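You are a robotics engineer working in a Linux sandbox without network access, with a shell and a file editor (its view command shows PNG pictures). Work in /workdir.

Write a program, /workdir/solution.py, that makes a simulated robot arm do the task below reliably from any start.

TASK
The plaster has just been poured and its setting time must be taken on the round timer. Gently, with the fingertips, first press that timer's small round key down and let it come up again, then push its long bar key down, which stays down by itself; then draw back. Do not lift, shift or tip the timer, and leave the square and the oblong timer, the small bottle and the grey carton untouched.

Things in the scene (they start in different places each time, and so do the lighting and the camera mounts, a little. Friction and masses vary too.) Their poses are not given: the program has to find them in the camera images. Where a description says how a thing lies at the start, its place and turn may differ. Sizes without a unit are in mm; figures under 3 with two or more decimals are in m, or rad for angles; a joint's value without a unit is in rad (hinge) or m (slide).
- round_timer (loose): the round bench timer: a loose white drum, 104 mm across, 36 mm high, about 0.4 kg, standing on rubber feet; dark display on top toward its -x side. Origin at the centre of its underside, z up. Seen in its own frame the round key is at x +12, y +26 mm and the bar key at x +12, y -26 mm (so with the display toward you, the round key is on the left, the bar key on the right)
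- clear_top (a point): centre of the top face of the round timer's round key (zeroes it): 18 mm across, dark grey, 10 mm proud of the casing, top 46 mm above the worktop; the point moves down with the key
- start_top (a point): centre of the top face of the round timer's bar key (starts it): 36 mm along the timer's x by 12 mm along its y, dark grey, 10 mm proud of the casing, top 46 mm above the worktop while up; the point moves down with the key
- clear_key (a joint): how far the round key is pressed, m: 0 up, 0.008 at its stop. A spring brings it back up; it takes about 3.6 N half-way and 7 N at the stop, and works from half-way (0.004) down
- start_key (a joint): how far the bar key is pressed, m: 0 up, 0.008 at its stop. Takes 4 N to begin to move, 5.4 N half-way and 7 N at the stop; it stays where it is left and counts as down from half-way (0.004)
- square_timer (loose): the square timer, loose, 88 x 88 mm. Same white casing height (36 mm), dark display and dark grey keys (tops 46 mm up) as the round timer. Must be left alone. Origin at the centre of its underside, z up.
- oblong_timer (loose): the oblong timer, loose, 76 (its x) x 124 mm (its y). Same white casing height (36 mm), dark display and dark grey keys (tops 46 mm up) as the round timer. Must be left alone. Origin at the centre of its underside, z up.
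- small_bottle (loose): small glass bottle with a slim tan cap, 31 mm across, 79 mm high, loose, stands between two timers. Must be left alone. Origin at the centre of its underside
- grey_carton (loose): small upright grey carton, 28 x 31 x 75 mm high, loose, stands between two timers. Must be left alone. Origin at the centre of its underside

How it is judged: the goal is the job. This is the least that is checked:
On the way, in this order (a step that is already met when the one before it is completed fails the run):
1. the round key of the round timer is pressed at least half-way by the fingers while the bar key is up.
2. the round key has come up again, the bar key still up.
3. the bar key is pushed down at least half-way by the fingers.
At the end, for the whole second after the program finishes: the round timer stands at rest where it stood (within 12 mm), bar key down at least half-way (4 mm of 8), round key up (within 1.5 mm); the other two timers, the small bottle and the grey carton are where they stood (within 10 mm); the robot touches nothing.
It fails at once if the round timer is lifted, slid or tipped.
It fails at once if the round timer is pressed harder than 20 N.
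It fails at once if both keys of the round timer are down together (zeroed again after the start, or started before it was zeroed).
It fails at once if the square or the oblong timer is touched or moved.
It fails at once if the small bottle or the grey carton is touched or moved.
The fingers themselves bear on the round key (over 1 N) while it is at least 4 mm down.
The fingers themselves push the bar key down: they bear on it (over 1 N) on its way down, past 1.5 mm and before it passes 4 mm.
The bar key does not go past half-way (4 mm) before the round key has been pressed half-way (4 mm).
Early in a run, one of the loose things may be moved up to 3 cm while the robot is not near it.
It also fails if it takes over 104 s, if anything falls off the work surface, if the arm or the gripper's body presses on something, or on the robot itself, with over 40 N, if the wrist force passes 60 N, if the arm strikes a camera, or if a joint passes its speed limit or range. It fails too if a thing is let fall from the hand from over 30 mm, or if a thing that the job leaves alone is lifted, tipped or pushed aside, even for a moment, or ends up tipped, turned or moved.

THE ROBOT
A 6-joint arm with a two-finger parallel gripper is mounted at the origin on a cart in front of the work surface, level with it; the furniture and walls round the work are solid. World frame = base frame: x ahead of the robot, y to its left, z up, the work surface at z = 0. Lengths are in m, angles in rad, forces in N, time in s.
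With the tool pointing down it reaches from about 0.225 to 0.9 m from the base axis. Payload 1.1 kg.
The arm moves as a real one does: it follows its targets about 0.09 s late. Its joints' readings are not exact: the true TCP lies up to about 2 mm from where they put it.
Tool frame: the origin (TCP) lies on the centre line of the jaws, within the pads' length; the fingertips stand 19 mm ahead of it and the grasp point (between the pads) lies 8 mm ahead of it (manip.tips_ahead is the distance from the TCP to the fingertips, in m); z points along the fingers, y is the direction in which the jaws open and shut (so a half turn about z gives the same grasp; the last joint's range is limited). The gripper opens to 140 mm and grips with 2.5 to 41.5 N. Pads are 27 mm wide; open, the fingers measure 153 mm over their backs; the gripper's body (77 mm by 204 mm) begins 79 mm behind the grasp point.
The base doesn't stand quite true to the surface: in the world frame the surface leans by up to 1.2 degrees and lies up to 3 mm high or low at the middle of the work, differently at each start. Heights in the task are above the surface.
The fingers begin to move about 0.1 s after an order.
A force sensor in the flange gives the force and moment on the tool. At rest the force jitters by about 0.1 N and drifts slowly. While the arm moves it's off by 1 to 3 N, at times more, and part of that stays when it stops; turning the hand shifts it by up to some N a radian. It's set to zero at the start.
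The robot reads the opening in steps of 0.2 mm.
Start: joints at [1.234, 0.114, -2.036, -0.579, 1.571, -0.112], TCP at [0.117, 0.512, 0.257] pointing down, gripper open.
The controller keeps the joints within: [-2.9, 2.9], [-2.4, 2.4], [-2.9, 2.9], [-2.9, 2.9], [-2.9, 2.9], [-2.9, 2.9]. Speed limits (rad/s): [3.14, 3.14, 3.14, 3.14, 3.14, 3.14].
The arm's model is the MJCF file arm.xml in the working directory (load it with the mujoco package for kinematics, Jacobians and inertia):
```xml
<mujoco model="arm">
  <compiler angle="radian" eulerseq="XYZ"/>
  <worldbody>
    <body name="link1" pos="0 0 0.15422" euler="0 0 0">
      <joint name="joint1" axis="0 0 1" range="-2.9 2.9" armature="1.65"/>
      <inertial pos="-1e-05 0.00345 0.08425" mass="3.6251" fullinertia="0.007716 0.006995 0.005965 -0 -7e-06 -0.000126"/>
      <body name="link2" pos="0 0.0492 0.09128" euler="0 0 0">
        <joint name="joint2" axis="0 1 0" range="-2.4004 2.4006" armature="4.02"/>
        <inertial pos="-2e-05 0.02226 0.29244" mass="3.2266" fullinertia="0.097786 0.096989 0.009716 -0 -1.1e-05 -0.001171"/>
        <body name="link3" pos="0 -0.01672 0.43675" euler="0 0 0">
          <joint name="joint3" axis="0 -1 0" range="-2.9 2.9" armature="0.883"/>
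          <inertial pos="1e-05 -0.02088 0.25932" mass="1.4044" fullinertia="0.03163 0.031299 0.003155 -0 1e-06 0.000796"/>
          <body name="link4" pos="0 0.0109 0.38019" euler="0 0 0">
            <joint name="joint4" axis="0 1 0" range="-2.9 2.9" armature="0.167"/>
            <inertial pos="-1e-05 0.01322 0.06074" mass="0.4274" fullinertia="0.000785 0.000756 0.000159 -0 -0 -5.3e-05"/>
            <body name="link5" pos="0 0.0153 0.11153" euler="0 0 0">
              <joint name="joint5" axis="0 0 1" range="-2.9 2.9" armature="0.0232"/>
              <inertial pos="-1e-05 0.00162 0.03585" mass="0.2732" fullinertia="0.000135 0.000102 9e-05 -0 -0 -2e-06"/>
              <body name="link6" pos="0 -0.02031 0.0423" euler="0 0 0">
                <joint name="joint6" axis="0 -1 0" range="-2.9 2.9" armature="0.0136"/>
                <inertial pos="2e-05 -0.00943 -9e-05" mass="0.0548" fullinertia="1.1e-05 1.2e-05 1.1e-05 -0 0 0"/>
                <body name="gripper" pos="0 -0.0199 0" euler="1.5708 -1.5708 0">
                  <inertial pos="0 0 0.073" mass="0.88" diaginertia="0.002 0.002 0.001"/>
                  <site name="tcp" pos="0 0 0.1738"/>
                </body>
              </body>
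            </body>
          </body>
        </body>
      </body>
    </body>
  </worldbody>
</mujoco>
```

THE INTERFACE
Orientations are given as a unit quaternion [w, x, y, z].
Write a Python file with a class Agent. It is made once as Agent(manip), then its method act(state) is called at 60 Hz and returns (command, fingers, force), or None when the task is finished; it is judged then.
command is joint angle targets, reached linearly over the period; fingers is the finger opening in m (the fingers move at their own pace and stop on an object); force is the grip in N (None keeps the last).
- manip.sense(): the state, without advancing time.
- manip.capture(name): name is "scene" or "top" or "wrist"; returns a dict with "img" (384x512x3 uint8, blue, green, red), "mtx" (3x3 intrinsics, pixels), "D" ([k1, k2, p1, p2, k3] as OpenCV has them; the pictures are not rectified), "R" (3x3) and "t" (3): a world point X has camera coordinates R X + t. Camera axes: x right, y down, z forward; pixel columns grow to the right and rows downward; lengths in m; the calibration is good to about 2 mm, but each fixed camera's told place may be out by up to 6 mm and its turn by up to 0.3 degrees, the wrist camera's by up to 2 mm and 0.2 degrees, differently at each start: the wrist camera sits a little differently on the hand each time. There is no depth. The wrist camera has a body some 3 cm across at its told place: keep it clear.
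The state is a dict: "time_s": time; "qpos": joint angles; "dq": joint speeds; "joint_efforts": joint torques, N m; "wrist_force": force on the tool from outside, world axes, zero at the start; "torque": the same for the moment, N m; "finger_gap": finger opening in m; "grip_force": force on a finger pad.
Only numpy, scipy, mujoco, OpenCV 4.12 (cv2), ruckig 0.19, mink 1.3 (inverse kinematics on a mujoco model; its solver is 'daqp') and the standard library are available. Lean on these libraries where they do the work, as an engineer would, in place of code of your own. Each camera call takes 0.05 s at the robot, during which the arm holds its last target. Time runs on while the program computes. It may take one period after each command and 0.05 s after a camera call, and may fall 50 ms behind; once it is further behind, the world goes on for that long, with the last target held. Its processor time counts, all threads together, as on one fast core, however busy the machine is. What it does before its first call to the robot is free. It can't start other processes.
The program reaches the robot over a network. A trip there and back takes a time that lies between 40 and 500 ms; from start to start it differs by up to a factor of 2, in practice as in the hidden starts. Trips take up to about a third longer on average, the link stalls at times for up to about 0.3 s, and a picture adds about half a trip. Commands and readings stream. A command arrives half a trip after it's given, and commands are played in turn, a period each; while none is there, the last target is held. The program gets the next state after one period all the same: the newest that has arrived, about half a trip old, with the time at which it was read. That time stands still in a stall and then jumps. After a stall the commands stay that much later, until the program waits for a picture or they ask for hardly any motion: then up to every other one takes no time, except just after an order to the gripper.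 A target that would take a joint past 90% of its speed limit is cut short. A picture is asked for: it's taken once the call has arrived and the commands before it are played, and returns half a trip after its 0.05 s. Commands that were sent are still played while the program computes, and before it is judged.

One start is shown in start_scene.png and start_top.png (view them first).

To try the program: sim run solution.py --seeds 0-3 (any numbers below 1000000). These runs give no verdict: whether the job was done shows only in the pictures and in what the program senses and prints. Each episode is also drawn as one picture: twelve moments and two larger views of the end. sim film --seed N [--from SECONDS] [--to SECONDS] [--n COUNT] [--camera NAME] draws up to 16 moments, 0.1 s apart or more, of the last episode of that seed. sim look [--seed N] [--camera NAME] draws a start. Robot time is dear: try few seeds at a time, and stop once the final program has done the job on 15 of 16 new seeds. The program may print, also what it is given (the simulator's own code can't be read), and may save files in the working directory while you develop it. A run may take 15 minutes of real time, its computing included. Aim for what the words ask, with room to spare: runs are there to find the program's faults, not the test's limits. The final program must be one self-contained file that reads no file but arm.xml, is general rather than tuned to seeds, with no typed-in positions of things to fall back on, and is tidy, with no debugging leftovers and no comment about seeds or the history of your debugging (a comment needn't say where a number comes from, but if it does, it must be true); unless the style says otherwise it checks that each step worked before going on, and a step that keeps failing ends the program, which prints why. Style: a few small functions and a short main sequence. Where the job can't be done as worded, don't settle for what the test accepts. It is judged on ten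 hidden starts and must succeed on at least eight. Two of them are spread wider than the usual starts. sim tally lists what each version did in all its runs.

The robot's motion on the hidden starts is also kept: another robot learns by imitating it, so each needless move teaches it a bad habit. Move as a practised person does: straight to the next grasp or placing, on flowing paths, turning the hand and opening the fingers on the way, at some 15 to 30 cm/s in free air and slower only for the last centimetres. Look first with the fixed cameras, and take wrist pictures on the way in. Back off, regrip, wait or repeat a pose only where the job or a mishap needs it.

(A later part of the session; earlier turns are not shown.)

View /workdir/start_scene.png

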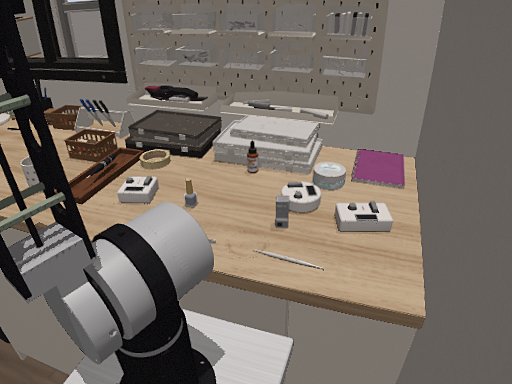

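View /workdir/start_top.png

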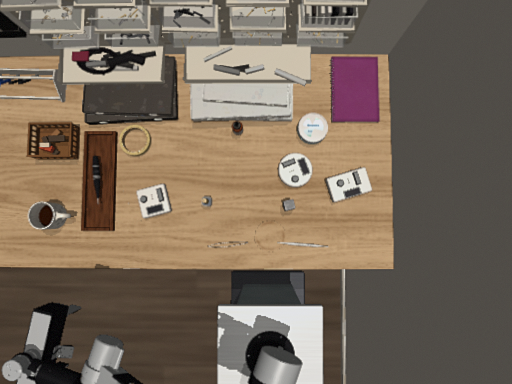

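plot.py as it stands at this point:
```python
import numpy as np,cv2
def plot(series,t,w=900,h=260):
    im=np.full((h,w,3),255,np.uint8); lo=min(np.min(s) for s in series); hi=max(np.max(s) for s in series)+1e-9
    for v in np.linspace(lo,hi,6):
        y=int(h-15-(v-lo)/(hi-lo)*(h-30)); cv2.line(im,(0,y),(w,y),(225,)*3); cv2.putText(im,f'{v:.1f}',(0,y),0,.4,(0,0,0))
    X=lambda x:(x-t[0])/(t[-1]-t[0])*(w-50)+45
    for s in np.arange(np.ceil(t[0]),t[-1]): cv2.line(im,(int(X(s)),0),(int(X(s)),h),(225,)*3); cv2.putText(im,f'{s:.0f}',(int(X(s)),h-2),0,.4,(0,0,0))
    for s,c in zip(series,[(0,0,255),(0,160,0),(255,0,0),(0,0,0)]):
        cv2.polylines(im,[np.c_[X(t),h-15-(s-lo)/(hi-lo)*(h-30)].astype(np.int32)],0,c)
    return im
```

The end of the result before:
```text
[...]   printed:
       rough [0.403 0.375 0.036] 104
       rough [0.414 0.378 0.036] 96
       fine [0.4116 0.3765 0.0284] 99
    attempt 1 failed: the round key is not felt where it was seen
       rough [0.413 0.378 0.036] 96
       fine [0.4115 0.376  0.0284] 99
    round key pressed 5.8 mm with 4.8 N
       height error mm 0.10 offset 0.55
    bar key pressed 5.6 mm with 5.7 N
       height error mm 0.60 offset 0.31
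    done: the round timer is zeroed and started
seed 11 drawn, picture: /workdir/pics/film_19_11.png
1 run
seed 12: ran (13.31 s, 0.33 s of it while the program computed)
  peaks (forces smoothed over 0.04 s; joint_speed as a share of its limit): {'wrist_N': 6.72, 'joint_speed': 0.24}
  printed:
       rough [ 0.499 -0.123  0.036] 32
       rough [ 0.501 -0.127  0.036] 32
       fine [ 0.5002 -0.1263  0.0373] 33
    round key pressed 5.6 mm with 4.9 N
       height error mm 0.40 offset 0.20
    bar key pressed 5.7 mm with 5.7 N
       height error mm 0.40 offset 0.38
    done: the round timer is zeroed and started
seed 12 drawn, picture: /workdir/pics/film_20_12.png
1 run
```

```bash
cd /workdir; sed -n 1,45p solution.py; sed -n '/^def go_look/,$p' solution.py; sim run solution.py --seeds 100-107
```

```text
"""Zero and start the round timer: press its round key, then its bar key, with closed fingertips."""
from collections import namedtuple

import cv2
import mink
import mujoco
import numpy as np
from ruckig import InputParameter, Ruckig, Trajectory
from scipy.interpolate import BPoly
from scipy.optimize import least_squares

DT = 1 / 60
UP = np.array([0.0, 0.0, 1.0])
GRIP = 20.0
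TRIES = 3

# The round timer, in its own frame. A key resists with preload + stiffness * depth.
Key = namedtuple("Key", "name xy preload stiffness springs_back")
ROUND_KEY = Key("round key", np.array([0.012, 0.026]), 0.2, 850.0, True)
BAR_KEY = Key("bar key", np.array([0.012, -0.026]), 4.0, 375.0, False)
CASING_HEIGHT = 0.036
KEY_PROUD = 0.010
RIM_RADIUS = 0.0508  # of the top face's edge as it shows in pictures

# Looking.
BENCH = np.array([0.55, 0.0]), np.array([0.30, 0.60])  # centre and half size of the area searched
NEARBY = np.array([0.111, 0.111])  # half size of the area searched in the wrist picture
MIN_MATCH = 0.5
LOOK_HEIGHT = 0.08  # fingertips above the casing
LOOK_SETBACK = 0.045  # toward the base, so that the fingers do not hide the timer

# Moving and pressing.
SPEED, ACCELERATION, JERK = 0.28, 0.6, 4.0
HOP_SPEED, PRESS_SPEED, RELEASE_SPEED = 0.12, 0.012, 0.025
HEIGHT_DOUBT = 0.005  # how far a key's top may lie above where it is expected
BLIND_DEPTH = 0.008  # how far below that place a key is sought: short of the casing
RUN_IN = 0.008  # the slow stroke begins this far above a key
TOUCH_DEPTH, ENOUGH_DEPTH, AIM_DEPTH = 0.0015, 0.0056, 0.0066
MIN_READINGS = 10
MIN_FORCE, MAX_FORCE = 3.5, 11.0


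class StepFailed(Exception):
    pass

def go_look(arm, top, height):
    """Bring the wrist camera over the timer, bowing the path away from the base."""
    goal = top + height * UP - LOOK_SETBACK * outward(top)
    middle = (arm.tip + goal) / 2
    middle[:2] *= max(1, 0.4 / np.linalg.norm(middle[:2]))
    middle[2] = max(arm.tip[2], goal[2])
    yield from arm.glide([middle, goal], heading=np.arctan2(top[1], top[0]))


def push(arm, key, point):
    """Press the key under the fingertips by feel; returns the height of its top and the force offset."""
    since, speed = len(arm.felt), PRESS_SPEED
    for _ in range(int(6 / DT)):
        heights, forces = arm.felt_over(point, since)
        top, offset = fit_key(key, heights, forces, point[2])
        bottom = max(top - AIM_DEPTH, point[2] - BLIND_DEPTH)
        if len(heights) >= MIN_READINGS:
            depth, force = top - heights[-1], forces[-3:].mean() - offset
            if depth > TOUCH_DEPTH:
                bottom = top - AIM_DEPTH
            if force > MAX_FORCE:
                raise StepFailed(f"the {key.name} resists with {force:.0f} N")
            if top < point[2] - BLIND_DEPTH + TOUCH_DEPTH:
                raise StepFailed(f"the {key.name} is not felt where it was seen")
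            if depth > ENOUGH_DEPTH and force > MIN_FORCE:
                print(f"{key.name} pressed {1000 * depth:.1f} mm with {force:.1f} N")
                return top, offset
        wanted = np.clip(10 * (arm.tip[2] - bottom), 0, PRESS_SPEED)
        speed += 0.5 * (wanted - speed)
        yield arm.step_to(arm.tip - speed * DT * UP)
    raise StepFailed(f"the {key.name} does not go down")


def check_release(arm, key, point, offset, since):
    """A key that comes up keeps pushing on the rising fingertips; one that stays down does not."""
    while arm.felt[-1][2] < point[2]:
        yield arm.step_to(arm.tip)
    heights, forces = arm.felt_over(point, since)
    depths = point[2] - heights
    midway = (depths > 0.002) & (depths < 0.005)
    if midway.any():
        followed = (forces[midway] - offset).mean() > 0.4 * key_force(key, depths[midway]).mean()
        if followed != key.springs_back:
            raise StepFailed(f"the {key.name} " + ("came up again" if followed else "did not come up"))


def press_keys(arm, keys, top, yaw):
    """Press the keys in turn, striking each off the list once it has worked, and draw back."""
    points = [np.append(top[:2] + turn(yaw) @ key.xy, top[2] + KEY_PROUD) for key in keys]
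    yield from arm.glide([points[0] + 0.06 * UP, points[0] + RUN_IN * UP], end_speed=PRESS_SPEED)
    while keys:
        height, offset = yield from push(arm, keys[0], points[0])
        for point in points:
            point[2] = height
        here, since = points.pop(0), len(arm.felt)
        yield from arm.glide([here + 0.002 * UP], end_speed=RELEASE_SPEED, speed=RELEASE_SPEED)
        if points:
            hop = [here + 0.018 * UP, points[0] + 0.022 * UP, points[0] + RUN_IN * UP]
            yield from arm.glide(hop, start_speed=RELEASE_SPEED, end_speed=PRESS_SPEED, speed=HOP_SPEED)
        else:
            away = [here + 0.08 * UP, here + 0.11 * UP - LOOK_SETBACK * outward(here)]
            yield from arm.glide(away, start_speed=RELEASE_SPEED)
        yield from check_release(arm, keys[0], here, offset, since)
        keys.pop(0)


def main(manip, arm):
    keys, top = [ROUND_KEY, BAR_KEY], None
    for attempt in range(TRIES):
        try:
            if top is None:
                top, _ = find_timer(manip.capture("top"), *BENCH)
            yield from go_look(arm, top, LOOK_HEIGHT + 0.03 * attempt)
            top, yaw = measure_timer(manip.capture("wrist"), top)
            yield from press_keys(arm, keys, top, yaw)
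            print("done: the round timer is zeroed and started")
            return
        except StepFailed as failure:
            print(f"attempt {attempt + 1} failed: {failure}")
            if top is not None and arm.tip[2] < top[2] + LOOK_HEIGHT - 0.02:
                yield from arm.glide([np.append(arm.tip[:2], top[2] + LOOK_HEIGHT)])
    print(f"giving up after {TRIES} attempts")


class Agent:
    def __init__(self, manip):
        self.arm = Arm(manip.tips_ahead)
        self.script = main(manip, self.arm)

    def act(self, state):
        self.arm.read(state)
        joints = next(self.script, None)
        return None if joints is None else (joints, 0.0, GRIP)
seed 100: ran (14.16 s, 0.32 s of it while the program computed)
  peaks (forces smoothed over 0.04 s; joint_speed as a share of its limit): {'wrist_N': 22.08, 'joint_speed': 0.24}
  printed:
    round key pressed 5.6 mm with 4.7 N
    bar key pressed 5.7 mm with 6.2 N
    done: the round timer is zeroed and started
seed 101: ran (13.37 s, 0.29 s of it while the program computed)
  peaks (forces smoothed over 0.04 s; joint_speed as a share of its limit): {'wrist_N': 6.8, 'joint_speed': 0.24}
  printed:
    round key pressed 5.6 mm with 4.5 N
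    bar key pressed 5.6 mm with 5.7 N
    done: the round timer is zeroed and started
seed 102: ran (13.3 s, 0.35 s of it while the program computed)
  peaks (forces smoothed over 0.04 s; joint_speed as a share of its limit): {'wrist_N': 6.98, 'joint_speed': 0.24}
  printed:
    round key pressed 5.7 mm with 4.3 N
    bar key pressed 5.6 mm with 5.5 N
    done: the round timer is zeroed and started
seed 103: ran (13.13 s, 0.32 s of it while the program computed)
  peaks (forces smoothed over 0.04 s; joint_speed as a share of its limit): {'wrist_N': 6.87, 'joint_speed': 0.26}
  printed:
    round key pressed 5.7 mm with 4.6 N
    bar key pressed 5.6 mm with 6.2 N
    done: the round timer is zeroed and started
seed 104: ran (13.17 s, 0.31 s of it while the program computed)
  peaks (forces smoothed over 0.04 s; joint_speed as a share of its limit): {'wrist_N': 7.23, 'joint_speed': 0.17}
  printed:
    round key pressed 5.9 mm with 4.6 N
    bar key pressed 5.7 mm with 5.6 N
    done: the round timer is zeroed and started
seed 105: ran (12.35 s, 0.33 s of it while the program computed)
  peaks (forces smoothed over 0.04 s; joint_speed as a share of its limit): {'wrist_N': 7.08, 'joint_speed': 0.21}
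  printed:
    round key pressed 5.7 mm with 4.4 N
    bar key pressed 5.7 mm with 6.0 N
    done: the round timer is zeroed and started
seed 106: ran (13.57 s, 0.33 s of it while the program computed)
  peaks (forces smoothed over 0.04 s; joint_speed as a share of its limit): {'wrist_N': 6.7, 'joint_speed': 0.24}
  printed:
    round key pressed 5.7 mm with 4.7 N
    bar key pressed 5.6 mm with 6.3 N
    done: the round timer is zeroed and started
seed 107: ran (33.59 s, 0.31 s of it while the program computed)
  peaks (forces smoothed over 0.04 s; joint_speed as a share of its limit): {'wrist_N': 37.4, 'joint_speed': 0.24}
  printed:
    attempt 1 failed: the round key does not go down
    attempt 2 failed: the round key does not go down
    attempt 3 failed: the round key does not go down
    giving up after 3 attempts
seed 100 drawn, picture: /workdir/pics/film_28_100.png
seed 101 drawn, picture: /workdir/pics/film_28_101.png
seed 102 drawn, picture: /workdir/pics/film_28_102.png
seed 103 drawn, picture: /workdir/pics/film_28_103.png
seed 104 drawn, picture: /workdir/pics/film_28_104.png
seed 105 drawn, picture: /workdir/pics/film_28_105.png
seed 106 drawn, picture: /workdir/pics/film_28_106.png
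seed 107 drawn, picture: /workdir/pics/film_28_107.png
8 run
```

```bash
cd /workdir; cat solution.py wrap.py > dev.py; sim run dev.py --seeds 100,107; cat > t6.py <<'E'
import glob,pickle,sys,numpy as np,cv2
from plot import plot
pl=[]
for f in sorted(glob.glob('data/r_*'))[-int(sys.argv[1]):]:
    L,p,ev=pickle.load(open(f,'rb')); L=L[np.argmax(L[:,7]<.07):]; L=L[L[:,0]<L[0,0]+8]; t=L[:,0]
    pl.append(np.hstack([np.vstack([plot([L[:,3].clip(0,.07)*1e3,L[:,7].clip(0,.07)*1e3],t,1200,192*2),plot([L[:,8]-L[0,8],L[:,9]-L[0,9],L[:,4]],t,1200,192*2)]),np.vstack([p[1]['img'],p[-1]['img']])]))
cv2.imwrite('u.png',np.vstack(pl))
E
python3 t6.py 2
```

View /workdir/u.png

```text
seed 100: ran (14.64 s, 0.32 s of it while the program computed)
  peaks (forces smoothed over 0.04 s; joint_speed as a share of its limit): {'wrist_N': 22.08, 'joint_speed': 0.24}
  printed:
       rough [ 0.52  -0.264  0.036] 184
       rough [ 0.52  -0.255  0.036] 184
       fine [ 0.5197 -0.2565  0.0332] 181
    round key pressed 5.6 mm with 4.7 N
       height error mm 0.60 offset 5.93
    bar key pressed 5.7 mm with 6.2 N
       height error mm 0.50 offset 0.46
    done: the round timer is zeroed and started
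seed 107: ran (34.02 s, 0.36 s of it while the program computed)
  peaks (forces smoothed over 0.04 s; joint_speed as a share of its limit): {'wrist_N': 37.28, 'joint_speed': 0.24}
  printed:
       rough [ 0.574 -0.297  0.036] 304
       rough [ 0.571 -0.294  0.036] 304
       fine [ 0.572  -0.2931  0.0339] 302
    attempt 1 failed: the round key does not go down
       rough [ 0.572 -0.293  0.036] 304
       fine [ 0.5721 -0.2929  0.0345] 302
    attempt 2 failed: the round key does not go down
       rough [ 0.572 -0.293  0.036] 304
       fine [ 0.5722 -0.2928  0.0351] 302
    attempt 3 failed: the round key does not go down
    giving up after 3 attempts
seed 100 drawn, picture: /workdir/pics/film_30_100.png
seed 107 drawn, picture: /workdir/pics/film_30_107.png
2 run
```

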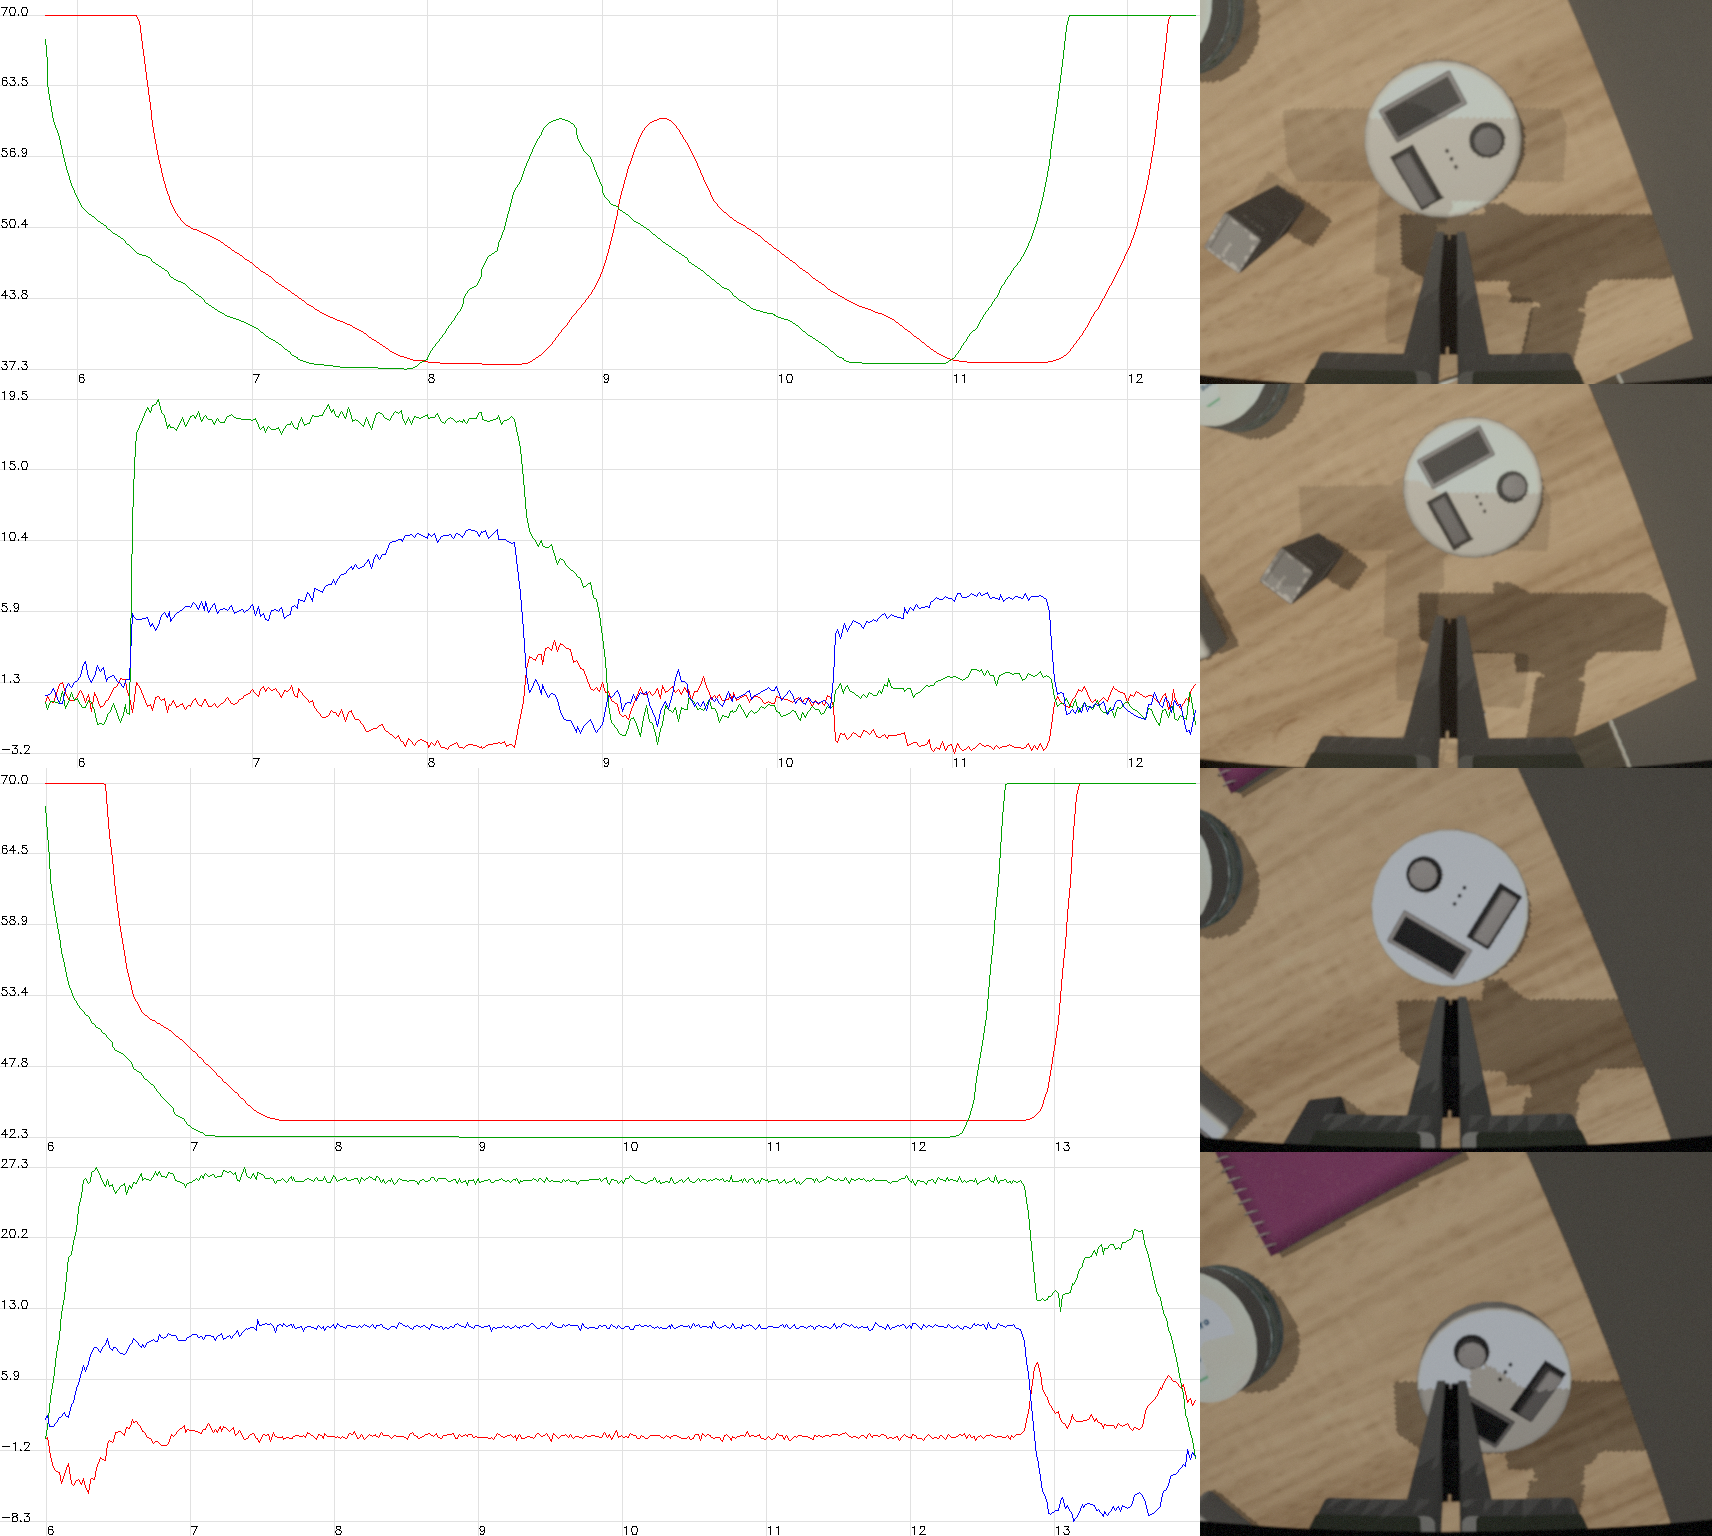

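```bash
cd /workdir; for s in $(seq 200 247); do f=$(sim look --seed $s --camera top | awk '{print $2}'); mv $f data/top_$s.png; done
cat > t7.py <<'E'
import glob,pickle,cv2,numpy as np
ims=[]
for s in range(200,248):
    im=cv2.imread(f'data/top_{s}.png')[90:260,110:410].copy(); cv2.putText(im,str(s),(2,165),0,.5,(0,0,255)); ims.append(im)
cv2.imwrite('t.png',np.vstack([np.hstack(ims[i:i+6]) for i in range(0,48,6)]))
d=pickle.load(open(sorted(glob.glob('data/p_*'))[0],'rb'))
cv2.imwrite('u.png',np.vstack([cv2.resize(d[n]['img'][10:210,40:440],None,fx=4,fy=4,interpolation=cv2.INTER_CUBIC) for n in('top','scene')]))
E
python3 t7.py
```

View /workdir/t.png

View /workdir/u.png

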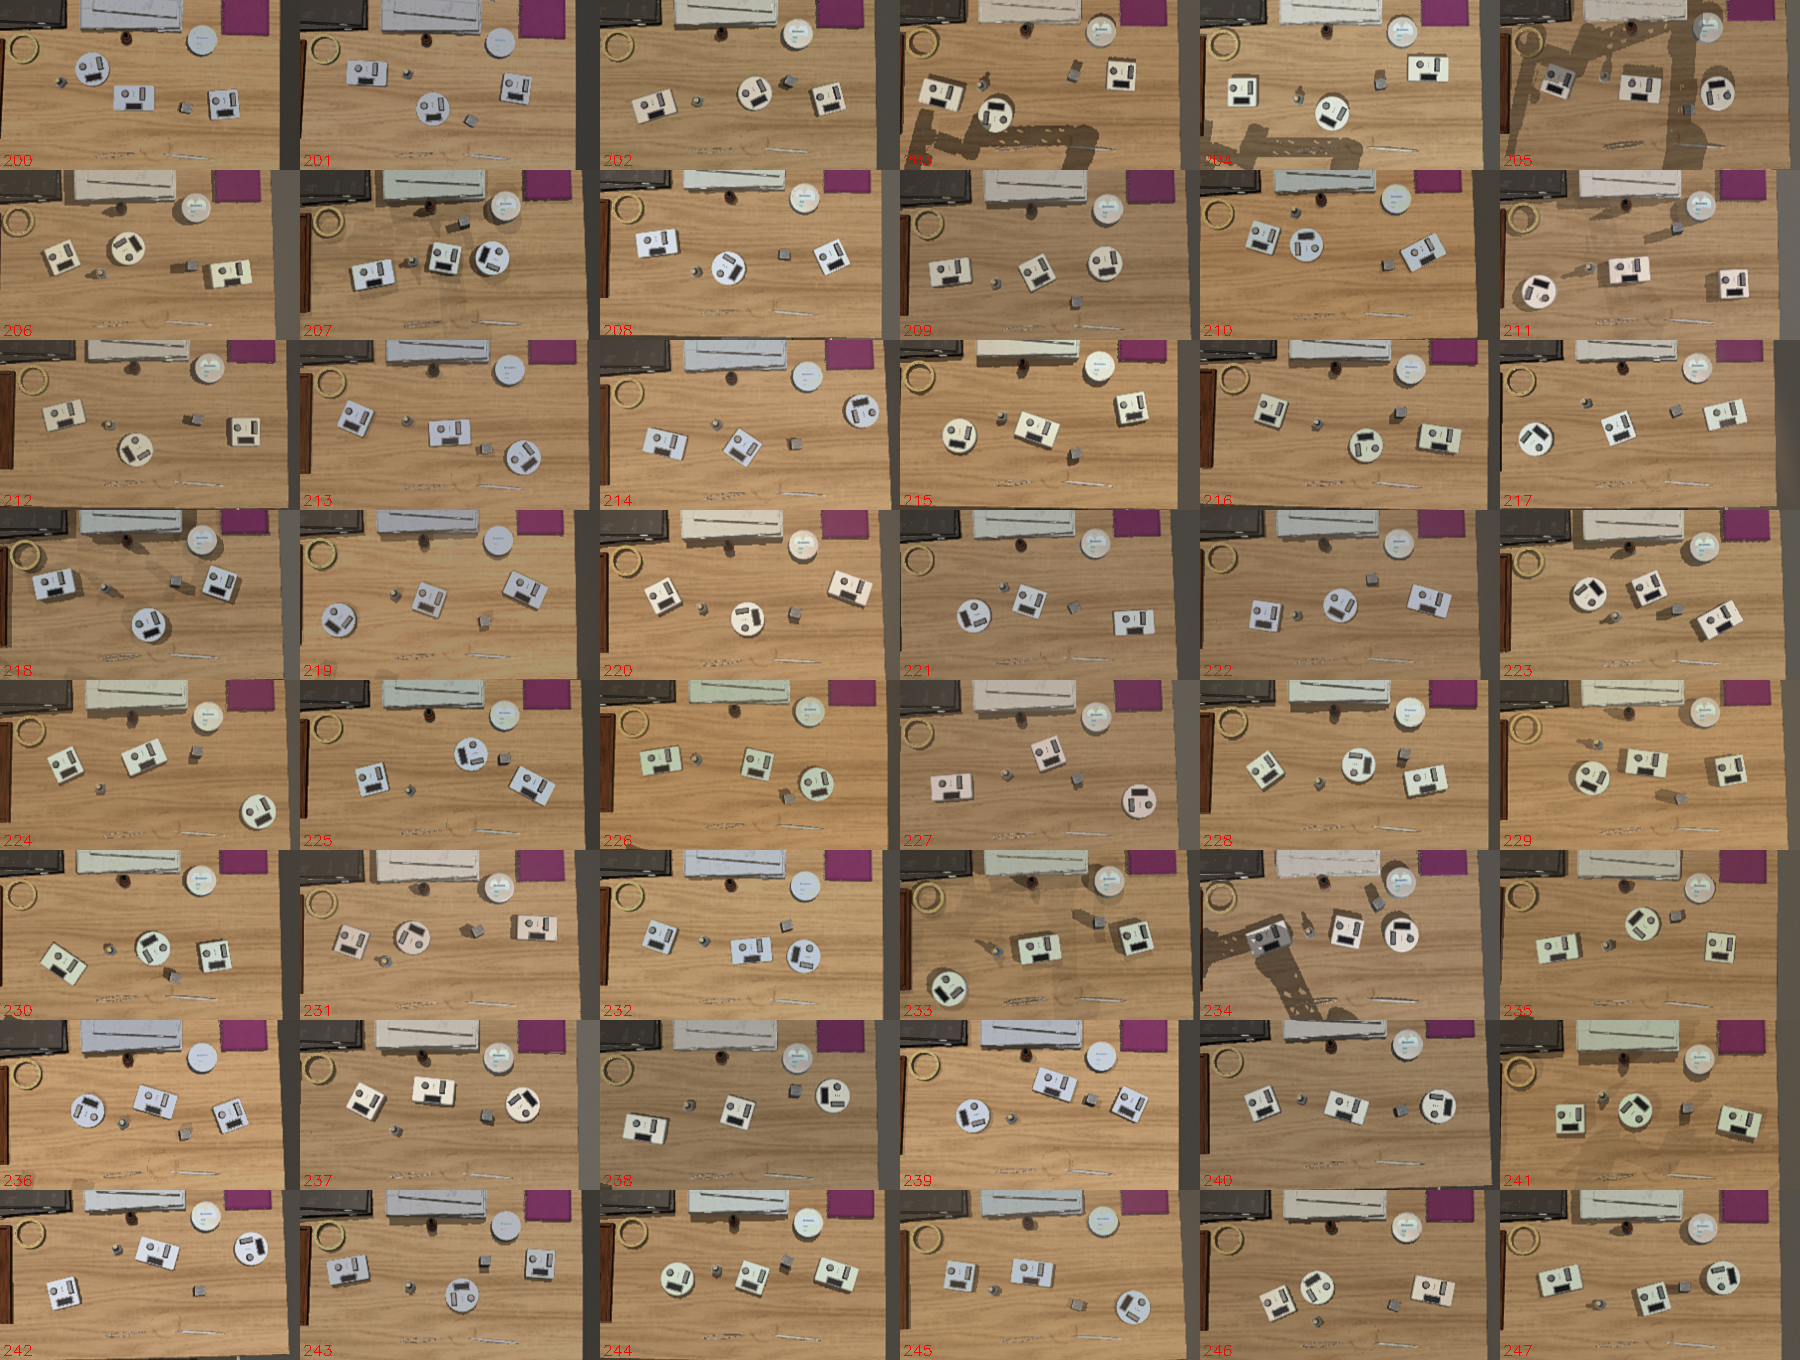

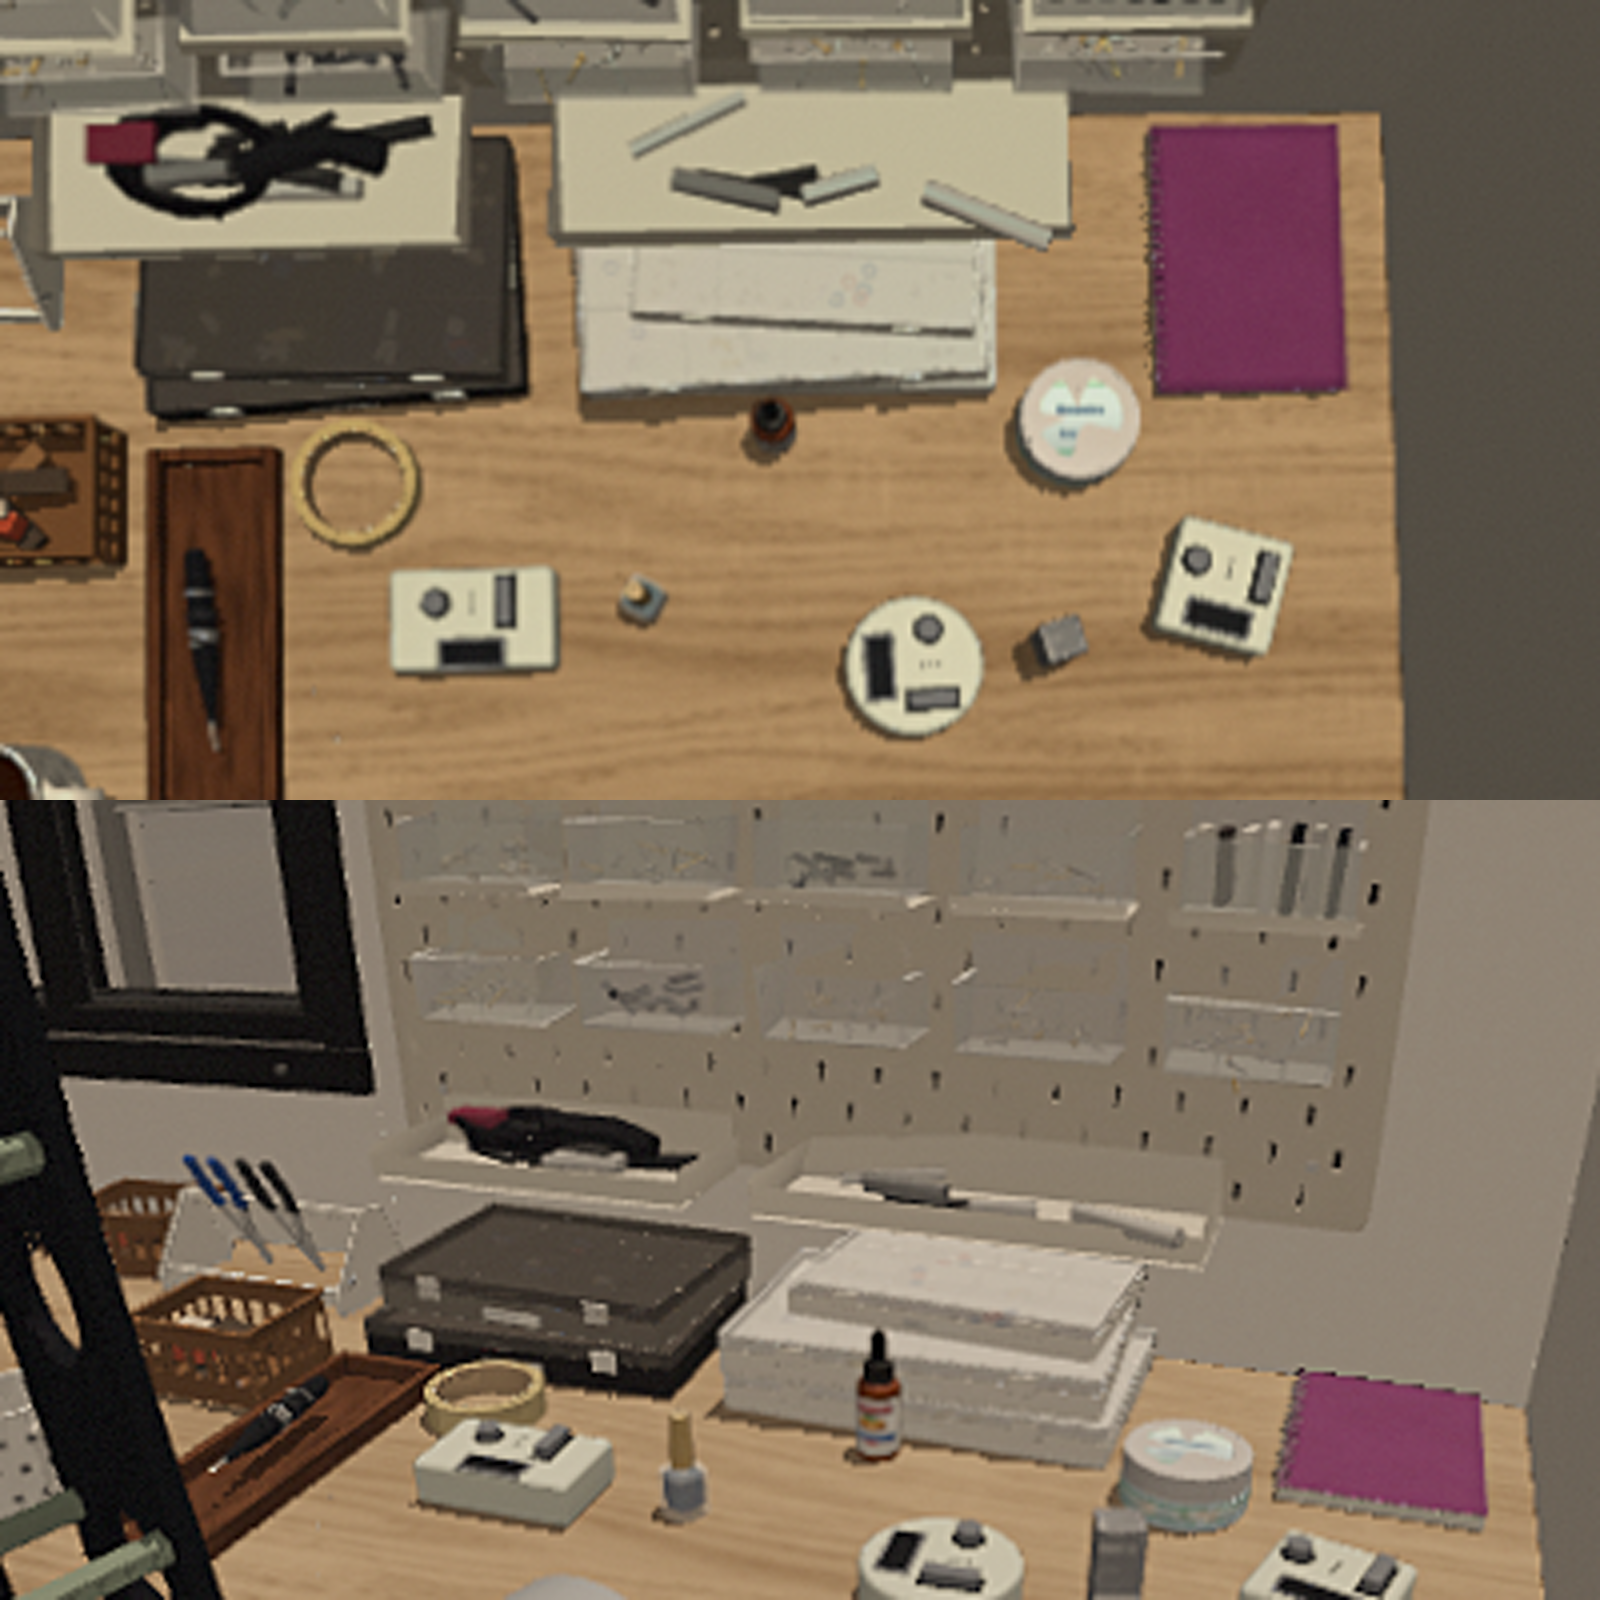

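```bash
cd /workdir; cat > t8.py <<'E'
from solution import *
import glob,pickle
d=pickle.load(open(sorted(glob.glob('data/p_*'))[0],'rb'))
def tri(a,b):
    a=np.array(a)/4+[40,10]-.375; b=(np.array(b)-[0,800])/4+[40,10]-.375
    r=least_squares(lambda X:np.r_[project(d['top'],X)-a,project(d['scene'],X)-b],[.6,0,.1]); return r.x.round(3),r.fun.round(1)
print('dropper',tri((770,410),(879,1330)),'shelf',tri((1070,232),(1203,1268)),'corner',tri((1380,115),(1525,1408)),'box',tri((975,330),(1100,1335)))
for uv in((1400,700),(1388,300)):
    print(least_squares(lambda X:project(d['top'],np.r_[X,0])-(np.array(uv)/4+[40,10]-.375),[.5,0]).x)
Y=np.radians(np.arange(0,360,8)); ims=[]
for n in range(200,248):
    s=dict(d['top']); s['img']=cv2.imread(f'data/top_{n}.png'); r=match_face(s,*BENCH,.036,Y,.003); u=project(s,r[1]).astype(int)
    ims.append(cv2.resize(s['img'][u[1]-25:u[1]+25,u[0]-25:u[0]+25],None,fx=2,fy=2))
    cv2.circle(s['img'],tuple(int(v) for v in u),20,(100,140,170),-1)
    print(n,'%.2f %.2f'%(r[0],match_face(s,*BENCH,.036,Y,.003)[0]),end=' | ')
cv2.imwrite('t.png',np.vstack([np.hstack(ims[i:i+12]) for i in range(0,48,12)]))
E
python3 t8.py
```

View /workdir/t.png

```text
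dropper (array([0.686, 0.101, 0.099]), array([ 1.5, -0.6, -1.6,  0. ])) shelf (array([ 0.801, -0.112,  0.129]), array([ 1.5, -0.3, -1.6,  0.1])) corner (array([ 0.93 , -0.373, -0.006]), array([ 1.3, -0.1, -1.3,  0.1])) box (array([ 0.742, -0.047,  0.091]), array([ 1.9, -0.5, -2. ,  0.1]))
[ 0.47158119 -0.3690364 ]
[ 0.78158472 -0.36865009]
200 0.82 0.56 | 201 0.76 0.49 | 202 0.83 0.55 | 203 0.77 0.57 | 204 0.80 0.58 | 205 0.80 0.61 | 206 0.83 0.57 | 207 0.81 0.49 | 208 0.85 0.62 | 209 0.85 0.58 | 210 0.82 0.54 | 211 0.80 0.58 | 212 0.81 0.59 | 213 0.82 0.63 | 214 0.81 0.58 | 215 0.77 0.52 | 216 0.78 0.47 | 217 0.82 0.60 | 218 0.78 0.55 | 219 0.79 0.48 | 220 0.81 0.57 | 221 0.84 0.58 | 222 0.85 0.61 | 223 0.80 0.59 | 224 0.83 0.59 | 225 0.84 0.56 | 226 0.80 0.54 | 227 0.82 0.59 | 228 0.80 0.56 | 229 0.83 0.59 | 230 0.81 0.54 | 231 0.81 0.51 | 232 0.84 0.51 | 233 0.79 0.60 | 234 0.80 0.57 | 235 0.84 0.58 | 236 0.81 0.50 | 237 0.83 0.62 | 238 0.85 0.60 | 239 0.82 0.49 | 240 0.82 0.59 | 241 0.85 0.62 | 242 0.83 0.52 | 243 0.76 0.44 | 244 0.79 0.50 | 245 0.85 0.58 | 246 0.82 0.55 | 247 0.82 0.58 |
```

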